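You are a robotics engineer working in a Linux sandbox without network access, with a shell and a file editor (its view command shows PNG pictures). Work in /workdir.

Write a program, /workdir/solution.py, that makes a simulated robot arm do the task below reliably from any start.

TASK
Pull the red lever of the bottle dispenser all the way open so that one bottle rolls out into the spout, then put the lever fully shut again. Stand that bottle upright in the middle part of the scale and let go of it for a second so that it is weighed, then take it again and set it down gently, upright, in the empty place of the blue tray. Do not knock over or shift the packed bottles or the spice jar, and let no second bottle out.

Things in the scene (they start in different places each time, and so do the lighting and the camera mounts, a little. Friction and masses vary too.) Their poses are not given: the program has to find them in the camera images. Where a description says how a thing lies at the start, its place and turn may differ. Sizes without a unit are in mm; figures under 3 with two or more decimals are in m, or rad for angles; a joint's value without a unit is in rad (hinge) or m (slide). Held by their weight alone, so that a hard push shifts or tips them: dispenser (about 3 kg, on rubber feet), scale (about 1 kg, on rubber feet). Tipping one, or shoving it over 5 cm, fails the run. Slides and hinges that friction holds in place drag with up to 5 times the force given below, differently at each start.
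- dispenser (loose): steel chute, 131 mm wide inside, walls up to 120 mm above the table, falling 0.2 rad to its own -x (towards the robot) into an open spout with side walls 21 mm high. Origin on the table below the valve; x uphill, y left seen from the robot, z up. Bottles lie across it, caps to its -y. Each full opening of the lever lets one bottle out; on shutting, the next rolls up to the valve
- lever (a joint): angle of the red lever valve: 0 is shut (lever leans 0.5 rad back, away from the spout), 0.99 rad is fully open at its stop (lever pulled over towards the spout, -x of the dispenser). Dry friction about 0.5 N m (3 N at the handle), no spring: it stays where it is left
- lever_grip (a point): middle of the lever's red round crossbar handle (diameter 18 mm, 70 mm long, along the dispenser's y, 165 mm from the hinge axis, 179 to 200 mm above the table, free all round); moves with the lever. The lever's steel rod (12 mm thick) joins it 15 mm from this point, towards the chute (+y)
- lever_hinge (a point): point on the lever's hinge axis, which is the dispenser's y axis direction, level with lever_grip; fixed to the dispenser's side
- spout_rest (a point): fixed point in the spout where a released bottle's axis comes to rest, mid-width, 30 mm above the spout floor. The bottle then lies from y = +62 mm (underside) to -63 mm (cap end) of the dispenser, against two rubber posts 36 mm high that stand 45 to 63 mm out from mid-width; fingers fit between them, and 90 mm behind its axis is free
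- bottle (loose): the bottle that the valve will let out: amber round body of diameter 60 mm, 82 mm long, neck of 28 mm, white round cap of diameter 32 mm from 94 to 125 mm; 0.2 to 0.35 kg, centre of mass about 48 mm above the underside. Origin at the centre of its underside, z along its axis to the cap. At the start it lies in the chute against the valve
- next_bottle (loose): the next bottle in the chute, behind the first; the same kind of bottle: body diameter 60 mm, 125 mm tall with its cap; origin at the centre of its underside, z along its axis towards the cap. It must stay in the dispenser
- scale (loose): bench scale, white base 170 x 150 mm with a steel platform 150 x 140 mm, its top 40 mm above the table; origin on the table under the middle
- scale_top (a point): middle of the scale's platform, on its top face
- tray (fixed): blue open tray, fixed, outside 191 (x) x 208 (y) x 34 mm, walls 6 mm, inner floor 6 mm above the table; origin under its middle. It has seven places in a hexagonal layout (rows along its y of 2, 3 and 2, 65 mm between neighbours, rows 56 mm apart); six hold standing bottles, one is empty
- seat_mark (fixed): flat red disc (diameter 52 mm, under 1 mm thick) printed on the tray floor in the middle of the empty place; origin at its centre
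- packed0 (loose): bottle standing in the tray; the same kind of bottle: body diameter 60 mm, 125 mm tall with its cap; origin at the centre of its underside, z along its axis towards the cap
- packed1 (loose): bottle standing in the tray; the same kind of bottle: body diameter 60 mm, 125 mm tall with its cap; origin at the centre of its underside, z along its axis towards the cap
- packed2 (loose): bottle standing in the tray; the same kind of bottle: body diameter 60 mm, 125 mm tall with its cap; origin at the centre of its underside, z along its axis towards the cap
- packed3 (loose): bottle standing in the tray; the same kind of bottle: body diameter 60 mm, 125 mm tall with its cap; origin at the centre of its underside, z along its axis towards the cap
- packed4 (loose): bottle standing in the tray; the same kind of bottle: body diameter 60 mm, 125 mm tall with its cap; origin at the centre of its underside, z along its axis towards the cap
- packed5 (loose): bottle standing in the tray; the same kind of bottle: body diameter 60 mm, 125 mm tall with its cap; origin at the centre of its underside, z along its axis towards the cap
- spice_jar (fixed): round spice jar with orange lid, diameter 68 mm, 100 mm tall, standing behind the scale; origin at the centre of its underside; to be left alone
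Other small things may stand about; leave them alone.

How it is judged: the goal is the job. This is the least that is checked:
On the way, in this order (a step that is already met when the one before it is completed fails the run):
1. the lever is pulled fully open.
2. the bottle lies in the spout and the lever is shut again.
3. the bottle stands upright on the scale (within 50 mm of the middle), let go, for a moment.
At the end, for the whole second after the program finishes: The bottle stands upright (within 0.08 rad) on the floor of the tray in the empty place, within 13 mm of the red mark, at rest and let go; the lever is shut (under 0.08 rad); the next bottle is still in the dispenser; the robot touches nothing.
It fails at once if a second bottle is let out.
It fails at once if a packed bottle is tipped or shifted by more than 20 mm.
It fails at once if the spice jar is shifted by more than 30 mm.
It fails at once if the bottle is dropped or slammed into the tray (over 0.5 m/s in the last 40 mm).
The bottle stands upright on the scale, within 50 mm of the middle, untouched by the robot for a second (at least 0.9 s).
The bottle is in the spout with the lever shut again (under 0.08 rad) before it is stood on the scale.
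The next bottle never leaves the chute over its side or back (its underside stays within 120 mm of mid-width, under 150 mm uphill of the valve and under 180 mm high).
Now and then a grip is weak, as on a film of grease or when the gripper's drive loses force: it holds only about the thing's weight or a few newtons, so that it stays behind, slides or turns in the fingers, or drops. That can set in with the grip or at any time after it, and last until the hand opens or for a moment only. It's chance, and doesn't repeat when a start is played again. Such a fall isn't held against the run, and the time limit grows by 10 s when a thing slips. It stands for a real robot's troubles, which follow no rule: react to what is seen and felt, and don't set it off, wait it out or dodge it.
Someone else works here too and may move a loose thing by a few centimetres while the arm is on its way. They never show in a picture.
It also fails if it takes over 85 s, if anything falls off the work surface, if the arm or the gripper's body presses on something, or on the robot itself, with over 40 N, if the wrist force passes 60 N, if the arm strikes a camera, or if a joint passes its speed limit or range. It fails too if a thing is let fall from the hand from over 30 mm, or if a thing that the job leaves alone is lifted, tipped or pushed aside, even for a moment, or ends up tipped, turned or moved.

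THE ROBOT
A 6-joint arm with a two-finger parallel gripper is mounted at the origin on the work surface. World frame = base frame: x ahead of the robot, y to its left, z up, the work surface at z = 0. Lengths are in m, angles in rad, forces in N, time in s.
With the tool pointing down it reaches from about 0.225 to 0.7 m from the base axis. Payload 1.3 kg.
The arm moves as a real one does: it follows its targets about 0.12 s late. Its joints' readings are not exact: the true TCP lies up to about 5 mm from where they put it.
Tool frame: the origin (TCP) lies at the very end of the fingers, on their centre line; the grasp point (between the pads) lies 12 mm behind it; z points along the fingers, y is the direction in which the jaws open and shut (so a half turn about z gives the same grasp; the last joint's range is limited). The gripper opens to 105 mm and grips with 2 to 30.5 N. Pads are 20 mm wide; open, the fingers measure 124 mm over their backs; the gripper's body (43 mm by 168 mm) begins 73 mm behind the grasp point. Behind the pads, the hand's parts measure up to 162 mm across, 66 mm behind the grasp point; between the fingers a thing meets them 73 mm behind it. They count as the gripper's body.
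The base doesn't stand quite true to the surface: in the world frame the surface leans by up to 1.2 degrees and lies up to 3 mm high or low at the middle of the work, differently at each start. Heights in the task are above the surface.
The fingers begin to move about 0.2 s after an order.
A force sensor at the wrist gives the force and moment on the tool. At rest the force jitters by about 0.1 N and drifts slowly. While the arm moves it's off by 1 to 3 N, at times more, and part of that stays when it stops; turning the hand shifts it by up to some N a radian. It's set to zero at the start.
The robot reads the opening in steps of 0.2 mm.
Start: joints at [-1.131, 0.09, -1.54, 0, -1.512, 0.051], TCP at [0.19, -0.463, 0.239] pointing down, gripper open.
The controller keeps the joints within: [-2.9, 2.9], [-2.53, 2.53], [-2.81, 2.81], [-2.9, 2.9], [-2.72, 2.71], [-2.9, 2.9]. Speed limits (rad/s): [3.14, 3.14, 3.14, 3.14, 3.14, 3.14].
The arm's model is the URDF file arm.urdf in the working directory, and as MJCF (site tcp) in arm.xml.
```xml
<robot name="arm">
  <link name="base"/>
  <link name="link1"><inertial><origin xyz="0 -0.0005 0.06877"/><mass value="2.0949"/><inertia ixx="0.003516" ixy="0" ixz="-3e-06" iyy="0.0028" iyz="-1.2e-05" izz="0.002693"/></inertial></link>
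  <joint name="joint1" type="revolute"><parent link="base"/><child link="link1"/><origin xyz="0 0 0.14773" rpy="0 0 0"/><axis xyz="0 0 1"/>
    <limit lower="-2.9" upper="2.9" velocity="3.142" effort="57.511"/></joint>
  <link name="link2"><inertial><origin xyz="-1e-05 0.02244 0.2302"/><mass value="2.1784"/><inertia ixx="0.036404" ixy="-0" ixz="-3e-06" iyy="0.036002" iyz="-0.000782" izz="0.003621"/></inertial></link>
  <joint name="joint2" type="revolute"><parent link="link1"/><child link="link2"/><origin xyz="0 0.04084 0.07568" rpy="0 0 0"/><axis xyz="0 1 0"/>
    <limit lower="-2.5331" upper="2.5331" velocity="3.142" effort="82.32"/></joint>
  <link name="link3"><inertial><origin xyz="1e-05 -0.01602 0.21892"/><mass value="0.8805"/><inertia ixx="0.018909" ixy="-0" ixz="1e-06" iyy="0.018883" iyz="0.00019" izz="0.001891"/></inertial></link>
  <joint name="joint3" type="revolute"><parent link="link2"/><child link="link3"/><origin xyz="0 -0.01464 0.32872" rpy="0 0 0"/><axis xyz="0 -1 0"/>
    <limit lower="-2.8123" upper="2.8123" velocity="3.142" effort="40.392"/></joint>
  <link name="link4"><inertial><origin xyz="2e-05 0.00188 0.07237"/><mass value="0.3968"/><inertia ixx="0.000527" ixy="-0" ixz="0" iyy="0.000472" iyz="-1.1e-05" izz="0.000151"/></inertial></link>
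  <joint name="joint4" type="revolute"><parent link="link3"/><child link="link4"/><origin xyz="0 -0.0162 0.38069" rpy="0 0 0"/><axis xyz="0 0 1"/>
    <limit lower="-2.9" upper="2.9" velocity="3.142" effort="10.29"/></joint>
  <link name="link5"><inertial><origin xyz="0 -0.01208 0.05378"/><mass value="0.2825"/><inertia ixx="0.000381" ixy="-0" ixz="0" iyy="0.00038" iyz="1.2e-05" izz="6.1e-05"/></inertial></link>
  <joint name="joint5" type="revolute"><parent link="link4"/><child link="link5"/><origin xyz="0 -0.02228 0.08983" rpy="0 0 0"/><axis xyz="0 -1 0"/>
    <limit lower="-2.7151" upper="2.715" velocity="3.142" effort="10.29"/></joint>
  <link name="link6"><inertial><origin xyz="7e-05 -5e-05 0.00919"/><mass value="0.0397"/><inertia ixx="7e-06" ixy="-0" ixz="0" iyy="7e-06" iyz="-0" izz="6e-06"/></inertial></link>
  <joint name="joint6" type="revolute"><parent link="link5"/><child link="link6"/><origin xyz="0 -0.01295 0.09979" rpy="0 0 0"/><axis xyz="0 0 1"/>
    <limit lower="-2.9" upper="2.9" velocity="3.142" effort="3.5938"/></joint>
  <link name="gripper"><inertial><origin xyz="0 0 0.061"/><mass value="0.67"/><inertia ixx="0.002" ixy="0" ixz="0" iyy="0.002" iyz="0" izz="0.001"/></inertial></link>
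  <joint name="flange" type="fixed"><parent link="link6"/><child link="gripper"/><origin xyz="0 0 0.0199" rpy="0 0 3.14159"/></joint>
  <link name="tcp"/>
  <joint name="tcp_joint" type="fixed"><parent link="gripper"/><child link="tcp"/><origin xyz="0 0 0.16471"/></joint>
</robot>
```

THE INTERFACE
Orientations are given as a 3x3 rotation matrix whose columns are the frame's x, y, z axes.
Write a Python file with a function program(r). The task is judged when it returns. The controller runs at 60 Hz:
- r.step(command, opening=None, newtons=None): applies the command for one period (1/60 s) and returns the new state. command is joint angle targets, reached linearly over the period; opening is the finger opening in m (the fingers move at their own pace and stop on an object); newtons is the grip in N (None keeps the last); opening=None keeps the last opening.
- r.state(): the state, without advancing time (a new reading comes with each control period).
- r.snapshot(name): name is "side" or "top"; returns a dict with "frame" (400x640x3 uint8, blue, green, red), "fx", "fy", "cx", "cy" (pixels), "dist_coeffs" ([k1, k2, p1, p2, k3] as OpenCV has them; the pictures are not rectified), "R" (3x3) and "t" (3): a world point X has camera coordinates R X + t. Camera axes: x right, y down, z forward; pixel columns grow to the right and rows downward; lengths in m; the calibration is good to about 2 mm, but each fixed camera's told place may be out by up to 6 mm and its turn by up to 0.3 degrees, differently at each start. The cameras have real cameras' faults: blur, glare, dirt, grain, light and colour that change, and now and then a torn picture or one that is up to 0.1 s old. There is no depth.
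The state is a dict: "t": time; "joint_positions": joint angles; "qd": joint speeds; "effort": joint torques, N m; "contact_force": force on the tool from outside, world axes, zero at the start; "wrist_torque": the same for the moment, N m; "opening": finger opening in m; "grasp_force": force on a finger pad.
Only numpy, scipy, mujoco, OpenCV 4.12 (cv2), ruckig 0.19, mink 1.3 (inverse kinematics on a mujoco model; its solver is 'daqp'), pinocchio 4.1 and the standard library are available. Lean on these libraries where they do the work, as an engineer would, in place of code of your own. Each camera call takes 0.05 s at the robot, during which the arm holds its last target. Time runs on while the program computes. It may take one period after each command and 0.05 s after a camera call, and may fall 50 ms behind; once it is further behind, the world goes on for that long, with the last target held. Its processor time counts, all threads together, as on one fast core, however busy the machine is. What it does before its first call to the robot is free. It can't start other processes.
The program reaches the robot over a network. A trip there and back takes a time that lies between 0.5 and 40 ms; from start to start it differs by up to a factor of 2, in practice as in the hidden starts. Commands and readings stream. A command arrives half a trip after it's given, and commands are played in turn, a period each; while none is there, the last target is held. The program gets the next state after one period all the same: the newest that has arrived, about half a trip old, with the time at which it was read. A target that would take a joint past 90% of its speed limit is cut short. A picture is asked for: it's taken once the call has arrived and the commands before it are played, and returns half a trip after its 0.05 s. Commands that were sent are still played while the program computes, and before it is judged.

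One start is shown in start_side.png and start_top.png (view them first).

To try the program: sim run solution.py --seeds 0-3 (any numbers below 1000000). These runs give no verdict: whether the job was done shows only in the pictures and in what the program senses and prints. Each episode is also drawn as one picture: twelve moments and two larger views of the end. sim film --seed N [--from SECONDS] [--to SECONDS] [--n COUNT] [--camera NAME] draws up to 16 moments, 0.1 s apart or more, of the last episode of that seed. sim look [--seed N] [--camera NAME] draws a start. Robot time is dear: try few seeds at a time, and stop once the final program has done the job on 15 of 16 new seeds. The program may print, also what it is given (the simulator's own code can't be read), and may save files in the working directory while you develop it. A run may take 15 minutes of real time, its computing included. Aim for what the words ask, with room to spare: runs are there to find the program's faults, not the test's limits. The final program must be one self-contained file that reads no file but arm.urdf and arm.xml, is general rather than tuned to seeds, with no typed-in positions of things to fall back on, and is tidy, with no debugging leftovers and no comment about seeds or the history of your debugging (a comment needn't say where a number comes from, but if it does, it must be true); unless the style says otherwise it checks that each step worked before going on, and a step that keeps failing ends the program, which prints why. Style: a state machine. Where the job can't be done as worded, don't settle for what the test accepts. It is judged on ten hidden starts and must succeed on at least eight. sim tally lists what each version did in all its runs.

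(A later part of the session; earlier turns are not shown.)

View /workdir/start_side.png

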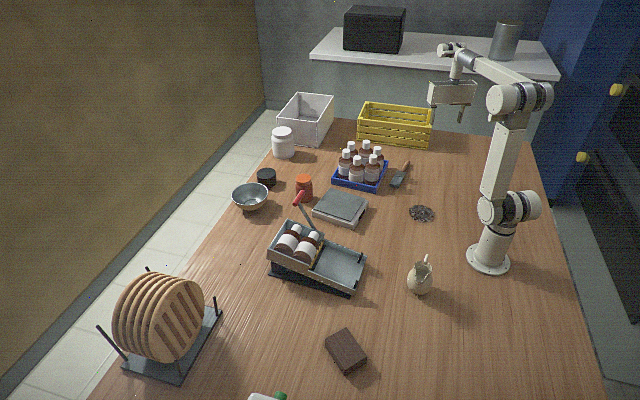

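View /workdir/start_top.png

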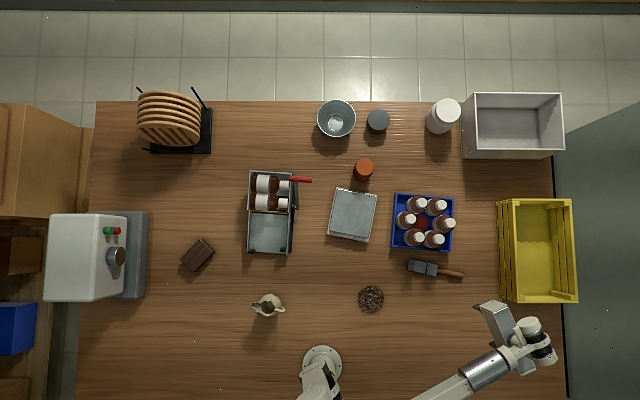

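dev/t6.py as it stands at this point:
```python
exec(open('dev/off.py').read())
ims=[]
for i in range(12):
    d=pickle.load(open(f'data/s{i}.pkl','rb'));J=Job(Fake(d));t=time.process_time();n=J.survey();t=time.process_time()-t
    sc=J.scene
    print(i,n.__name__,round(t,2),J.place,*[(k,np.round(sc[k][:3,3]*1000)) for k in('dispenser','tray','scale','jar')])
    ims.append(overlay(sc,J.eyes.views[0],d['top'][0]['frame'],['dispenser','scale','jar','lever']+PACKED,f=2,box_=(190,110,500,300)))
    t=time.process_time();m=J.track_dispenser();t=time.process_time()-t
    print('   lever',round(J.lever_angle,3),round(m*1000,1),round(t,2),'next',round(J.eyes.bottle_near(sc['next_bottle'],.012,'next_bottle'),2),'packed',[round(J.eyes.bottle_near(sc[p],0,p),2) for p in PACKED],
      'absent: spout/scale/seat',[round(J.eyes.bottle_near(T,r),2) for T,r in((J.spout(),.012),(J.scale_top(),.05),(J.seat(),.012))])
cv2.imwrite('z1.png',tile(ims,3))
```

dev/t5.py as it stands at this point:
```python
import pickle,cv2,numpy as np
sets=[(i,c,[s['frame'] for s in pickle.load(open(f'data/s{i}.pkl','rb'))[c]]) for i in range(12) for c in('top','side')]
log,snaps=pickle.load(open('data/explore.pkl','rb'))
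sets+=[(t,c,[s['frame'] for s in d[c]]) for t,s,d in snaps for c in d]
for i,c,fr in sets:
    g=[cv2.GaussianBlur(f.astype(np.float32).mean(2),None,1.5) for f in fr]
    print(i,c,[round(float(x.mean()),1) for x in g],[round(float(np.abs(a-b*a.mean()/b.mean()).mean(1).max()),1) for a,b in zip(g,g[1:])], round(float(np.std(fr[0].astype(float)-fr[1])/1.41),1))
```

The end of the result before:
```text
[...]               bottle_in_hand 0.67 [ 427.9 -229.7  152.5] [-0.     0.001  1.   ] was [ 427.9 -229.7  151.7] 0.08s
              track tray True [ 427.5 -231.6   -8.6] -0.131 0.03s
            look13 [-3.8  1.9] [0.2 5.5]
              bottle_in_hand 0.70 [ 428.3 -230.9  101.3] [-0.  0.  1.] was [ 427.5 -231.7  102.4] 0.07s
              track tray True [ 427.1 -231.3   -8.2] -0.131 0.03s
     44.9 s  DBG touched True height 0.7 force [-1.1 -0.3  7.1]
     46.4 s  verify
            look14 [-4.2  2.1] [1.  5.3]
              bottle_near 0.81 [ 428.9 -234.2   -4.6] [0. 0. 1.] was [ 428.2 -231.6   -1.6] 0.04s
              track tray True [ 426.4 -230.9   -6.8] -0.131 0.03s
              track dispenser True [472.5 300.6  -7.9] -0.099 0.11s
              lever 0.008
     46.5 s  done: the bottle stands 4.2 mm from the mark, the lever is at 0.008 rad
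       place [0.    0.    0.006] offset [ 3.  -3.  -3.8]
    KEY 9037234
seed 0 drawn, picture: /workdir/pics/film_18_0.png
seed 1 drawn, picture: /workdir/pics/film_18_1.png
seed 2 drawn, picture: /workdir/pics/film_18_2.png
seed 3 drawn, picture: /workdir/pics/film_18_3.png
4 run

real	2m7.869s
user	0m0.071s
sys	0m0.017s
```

```bash
cd /workdir; wc -l solution.py; ls -la data | head -30; rm -f data/r0.pkl data/r2.pkl data/r3.pkl; sim film --seed 0 --from 34 --to 36.4 --n 12 --camera side
python3 - <<'E'
t=open('dev/tail.py').read()
t=t.replace("""        key=int(""","""        for L in _LOG['looks']:
            for n,v in L['shots'].items(): L['shots'][n]=[{**v[0],'frame':np.median([x['frame'] for x in v],0).astype(np.uint8)}]
        _LOG['looks']=_LOG['looks'][:36]
        key=int(""")
open('dev/tail.py','w').write(t)
E
cat >> dev/off.py <<'E'
def load(seed): return pickle.load(open(f'/workdir/data/r{seed}.pkl','rb'))
def restore(L,which='after',sc=None):
    sc=sc or Scene()
    for n,T in L[which].items():
        if n in THING_SHAPES: sc.put(n,T)
    sc.put_arm(L['state']['joint_positions'],L['state']['opening'])
    E=Eyes(None,sc)
    for c,e in zip(E.CAMERAS,L['eyes']):
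        v=View((L['shots'][c]*3)[:3],np.zeros(3));v.eye=e.copy();E.views.append(v)
    return sc,E
E
cat > dev/t8.py <<'E'
exec(open('dev/off.py').read())
ims=[]
for seed in (10,1):
    G=load(seed)
    for k in (7,11,12,13):
        L=G['looks'][k];sc,E=restore(L);tool=sc['gripper']
        o=[]
        for vs in (E.views,E.views[:1],E.views[1:]):
            fr=[slide(tool[:3,1],.004,.004),slide(tool[:3,0]),slide(tool[:3,2])] if len(vs)==2 else [slide(vs[0].R[0]),slide(vs[0].R[1])]
            s,M=Fit(sc,vs,['bottle'],sc['bottle'][:3,3],fr).search()
            o+=[round(s,2),np.round(M[:3,3]*1000,1),round(M[:3,3]@tool[:3,1]*1000,1)]
        print(seed,k,*o)
        if k>=12: ims+=[overlay(sc,v,L['shots'][c][0]['frame'],['gripper','bottle','tray']+PACKED,f=6,pad=4) for v,c in zip(E.views,E.CAMERAS)]
cv2.imwrite('z1.png',tile(ims,4))
E
python3 dev/t8.py
```

View /workdir/z1.png

```text
1232 solution.py
total 449188
drwxr-xr-x 2 agent agent     4096 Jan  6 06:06 .
drwxr-xr-x 5 agent agent     4096 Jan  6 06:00 ..
-rw-r--r-- 1 agent agent 53543467 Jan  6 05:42 explore.pkl
-rw-r--r-- 1 agent agent 67108864 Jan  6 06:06 r0.pkl
-rw-r--r-- 1 agent agent     5863 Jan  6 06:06 r0.txt
-rw-r--r-- 1 agent agent 65627083 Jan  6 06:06 r1.pkl
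-rw-r--r-- 1 agent agent     3936 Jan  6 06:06 r1.txt
-rw-r--r-- 1 agent agent 65631751 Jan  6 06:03 r10.pkl
-rw-r--r-- 1 agent agent     3980 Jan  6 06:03 r10.txt
-rw-r--r-- 1 agent agent 67108864 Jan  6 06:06 r2.pkl
-rw-r--r-- 1 agent agent     4679 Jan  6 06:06 r2.txt
-rw-r--r-- 1 agent agent 67108864 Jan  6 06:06 r3.pkl
-rw-r--r-- 1 agent agent     4898 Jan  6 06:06 r3.txt
-rw-r--r-- 1 agent agent     9965 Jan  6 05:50 res.pkl
-rw-r--r-- 1 agent agent  6146869 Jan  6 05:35 s0.pkl
-rw-r--r-- 1 agent agent  6146869 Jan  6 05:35 s1.pkl
-rw-r--r-- 1 agent agent  6146869 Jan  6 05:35 s10.pkl
-rw-r--r-- 1 agent agent  6146869 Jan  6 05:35 s11.pkl
-rw-r--r-- 1 agent agent  6146869 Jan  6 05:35 s2.pkl
-rw-r--r-- 1 agent agent  6146869 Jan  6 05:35 s3.pkl
-rw-r--r-- 1 agent agent  6146869 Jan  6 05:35 s4.pkl
-rw-r--r-- 1 agent agent  6146869 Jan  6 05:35 s5.pkl
-rw-r--r-- 1 agent agent  6146869 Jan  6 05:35 s6.pkl
-rw-r--r-- 1 agent agent  6146869 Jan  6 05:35 s7.pkl
-rw-r--r-- 1 agent agent  6146869 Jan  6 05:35 s8.pkl
-rw-r--r-- 1 agent agent  6146869 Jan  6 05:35 s9.pkl
picture: /workdir/pics/part_0_0.png
10 7 0.83 [-0.2 -0.5 -0.1] 0.0 1.03 [-0.   0.4 -0. ] -0.1 0.67 [-1.4 -0.4  0.1] -1.2
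10 11 0.73 [-0.   0.6  0.2] -0.5 0.9 [-0.4  0.7 -0. ] -0.8 0.58 [0. 0. 0.] 0.0
10 12 0.71 [0. 0. 0.] 0.0 0.91 [-0.7 -0.  -0. ] -0.4 0.54 [0. 0. 0.] 0.0
10 13 0.88 [0. 0. 0.] 0.0 0.92 [-0.4  0.7 -0. ] -0.8 0.44 [0. 0. 0.] 0.0
1 7 0.87 [ 0.1 -0.3 -0.3] 0.2 1.0 [ 1.9 -0.4  0.2] 1.8 0.76 [-1.1 -0.3 -0. ] -0.8
1 11 0.81 [0. 0. 0.] 0.0 0.95 [ 0.4 -0.   0. ] 0.2 0.7 [-0.8  0.  -0.3] -0.4
1 12 0.82 [-0.  -0.3 -0.5] 0.2 0.94 [-0.  -0.4 -0. ] 0.3 0.72 [-0.1  0.2 -0.3] -0.2
1 13 0.89 [ 0.2  0.1 -0.3] 0.0 0.86 [0. 0. 0.] 0.0 0.54 [ 0.5  0.9 -0.9] -0.5
```

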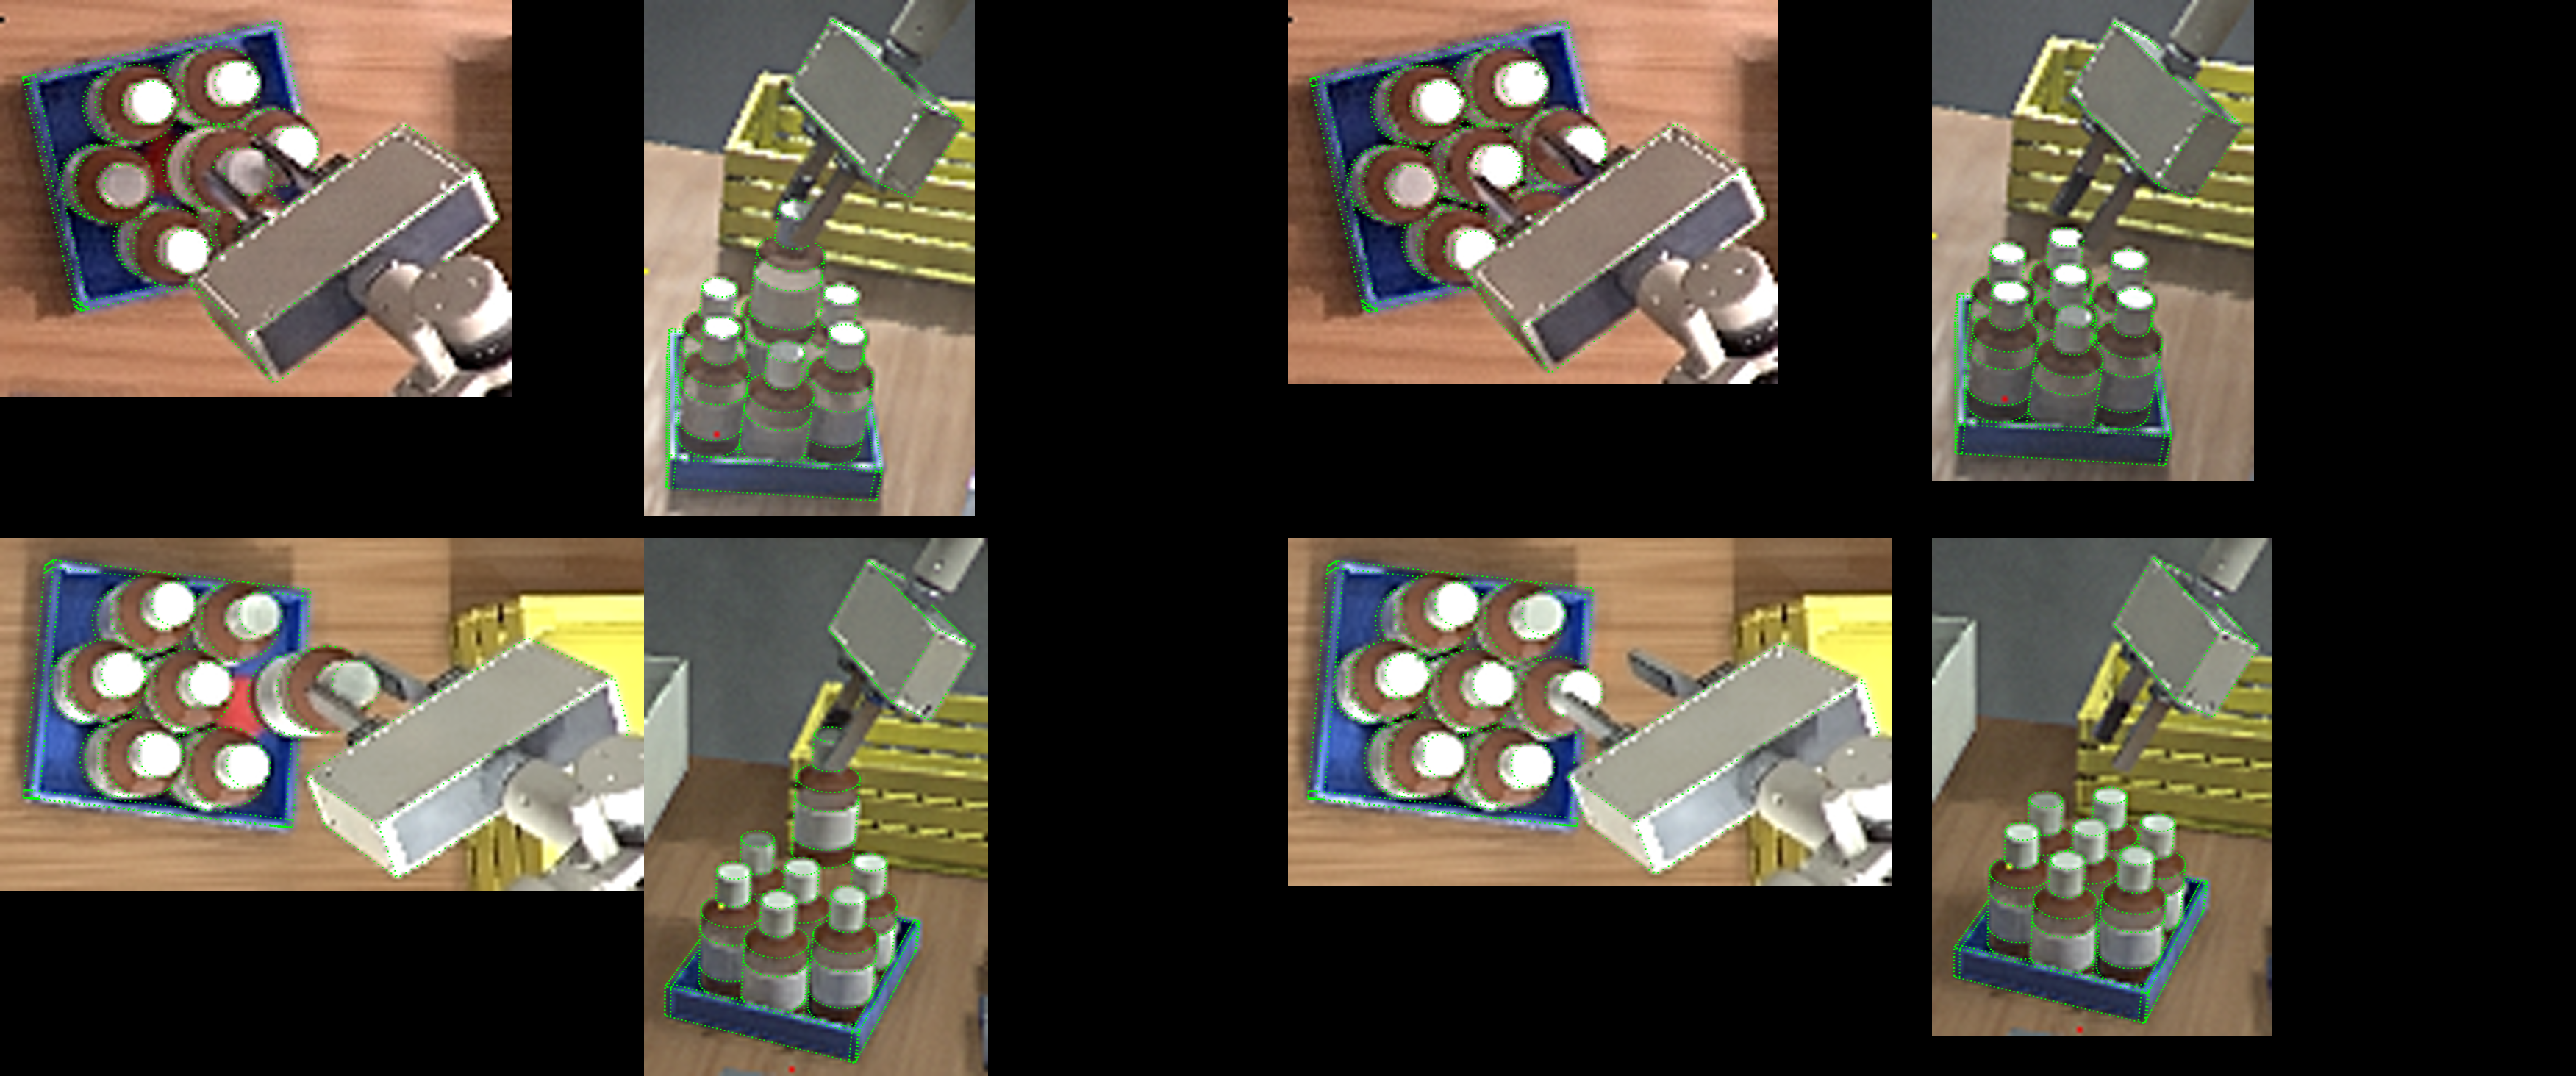

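```bash
cd /workdir; grep -n "^class \|^def " solution.py | head -60; cat > dev/t9.py <<'E'
exec(open('dev/off.py').read())
def lean(sc,E,names):
    p=sc[names[0]][:3,3]
    s,M=Fit(sc,E.views,names,p+.05*Z,[slide(X,0,.004),slide(Y,0,.004),slide(Z,0,.004),spin(Z,0,.03),spin(X,0,.03),spin(Y,0,.03)]).search()
    return np.round(M[:2,2]*1000)
for i in range(12):
    d=pickle.load(open(f'data/s{i}.pkl','rb'));J=Job(Fake(d));J.survey();sc=J.scene
    D=['dispenser','lever','bottle','next_bottle'];T=['tray']+PACKED
    dd=sc['dispenser'][:3,3]-sc['tray'][:3,3]
    print(i,lean(sc,J.eyes,D),lean(sc,J.eyes,T),lean(sc,J.eyes,['scale']),lean(sc,J.eyes,D+T+['scale']),round(-dd[2]/dd[1]*1000))
for seed in(10,1):
    G=load(seed)
    for k in(1,4,7,9,11,12,13):
        sc,E=restore(G['looks'][k]);print(seed,k,lean(sc,E,['dispenser','lever','next_bottle']),lean(sc,E,['tray']+PACKED))
E
python3 dev/t9.py
```

View /workdir/pics/part_0_0.png

```text
51:class Failure(Exception):
57:def unit(v):
61:def pose(position=(0, 0, 0), turn=(0, 0, 0)):
69:def frame(position, z, y):
77:def apply(T, points):
81:def within(A, B):
86:def raised(T, height):
90:def backed_off(T, distance):
94:def displacement(A, B):
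100:def is_upright(T):
107:def in_chute(along):
112:def lever_frame(angle):
119:def box(x, y, z, base=np.eye(4), marked=True):
126:def rod(start, end, radius, marked=True):
133:def drum(bottom, top, radius, marked=True):
170:def bottle_skin():
185:class Scene:
309:def sample(image, pixels):
315:class View:
357:def ticks(reach, step):
361:def grid(*values):
368:def slide(direction, reach=0.0, step=0.006):
372:def spin(axis, reach=0.0, step=0.07):
376:class Fit:
450:class Eyes:
597:def profile(distance, speed, ramp):
610:class Arm:
778:def hold(height, tilt, flipped):
784:class Job:
1228:def program(r):
0 [  0. -19.] [15. -9.] [-39. -47.] [-4. -7.] -13
1 [15. -6.] [15. -0.] [-17.   8.] [15.  0.] 7
2 [0. 4.] [ -6. -22.] [-11. -37.] [-22.   0.] -14
3 [-26. -25.] [-24.  -4.] [ -7. -13.] [-15.   2.] -4
4 [19.  9.] [ 6. -6.] [ 11. -43.] [6. 0.] -2
5 [-7. -6.] [-11.  -4.] [ -9. -45.] [0. 0.] -17
6 [-6.  4.] [17.  4.] [ 13. -30.] [2. 0.] -2
7 [-6. -2.] [-26. -11.] [-17. -15.] [-11.  -4.] -14
8 [6. 6.] [11. -7.] [ 19. -19.] [ 7. -4.] 8
9 [26. 15.] [-7. 21.] [ 26. -34.] [7. 0.] 4
10 [ 6. -0.] [ 26. -23.] [ 26. -23.] [6. 0.] -7
11 [-11.  17.] [-8.  2.] [-30. -11.] [0. 0.] 1
10 1 [  4. -24.] [21. -2.]
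10 4 [15. -6.] [ 30. -25.]
10 7 [  4. -11.] [13. -9.]
10 9 [11.  6.] [ 26. -32.]
10 11 [15. -0.] [15. -7.]
10 12 [23.  4.] [22. -0.]
10 13 [ 4. -0.] [15.  6.]
1 1 [13. -6.] [2. 8.]
1 4 [19. -4.] [11.  4.]
1 7 [8. 4.] [19. -4.]
1 9 [ 6. -0.] [  0. -15.]
1 11 [11. 17.] [-8. 17.]
1 12 [ 6. 11.] [-2.  6.]
1 13 [8. 6.] [-4. 11.]
```

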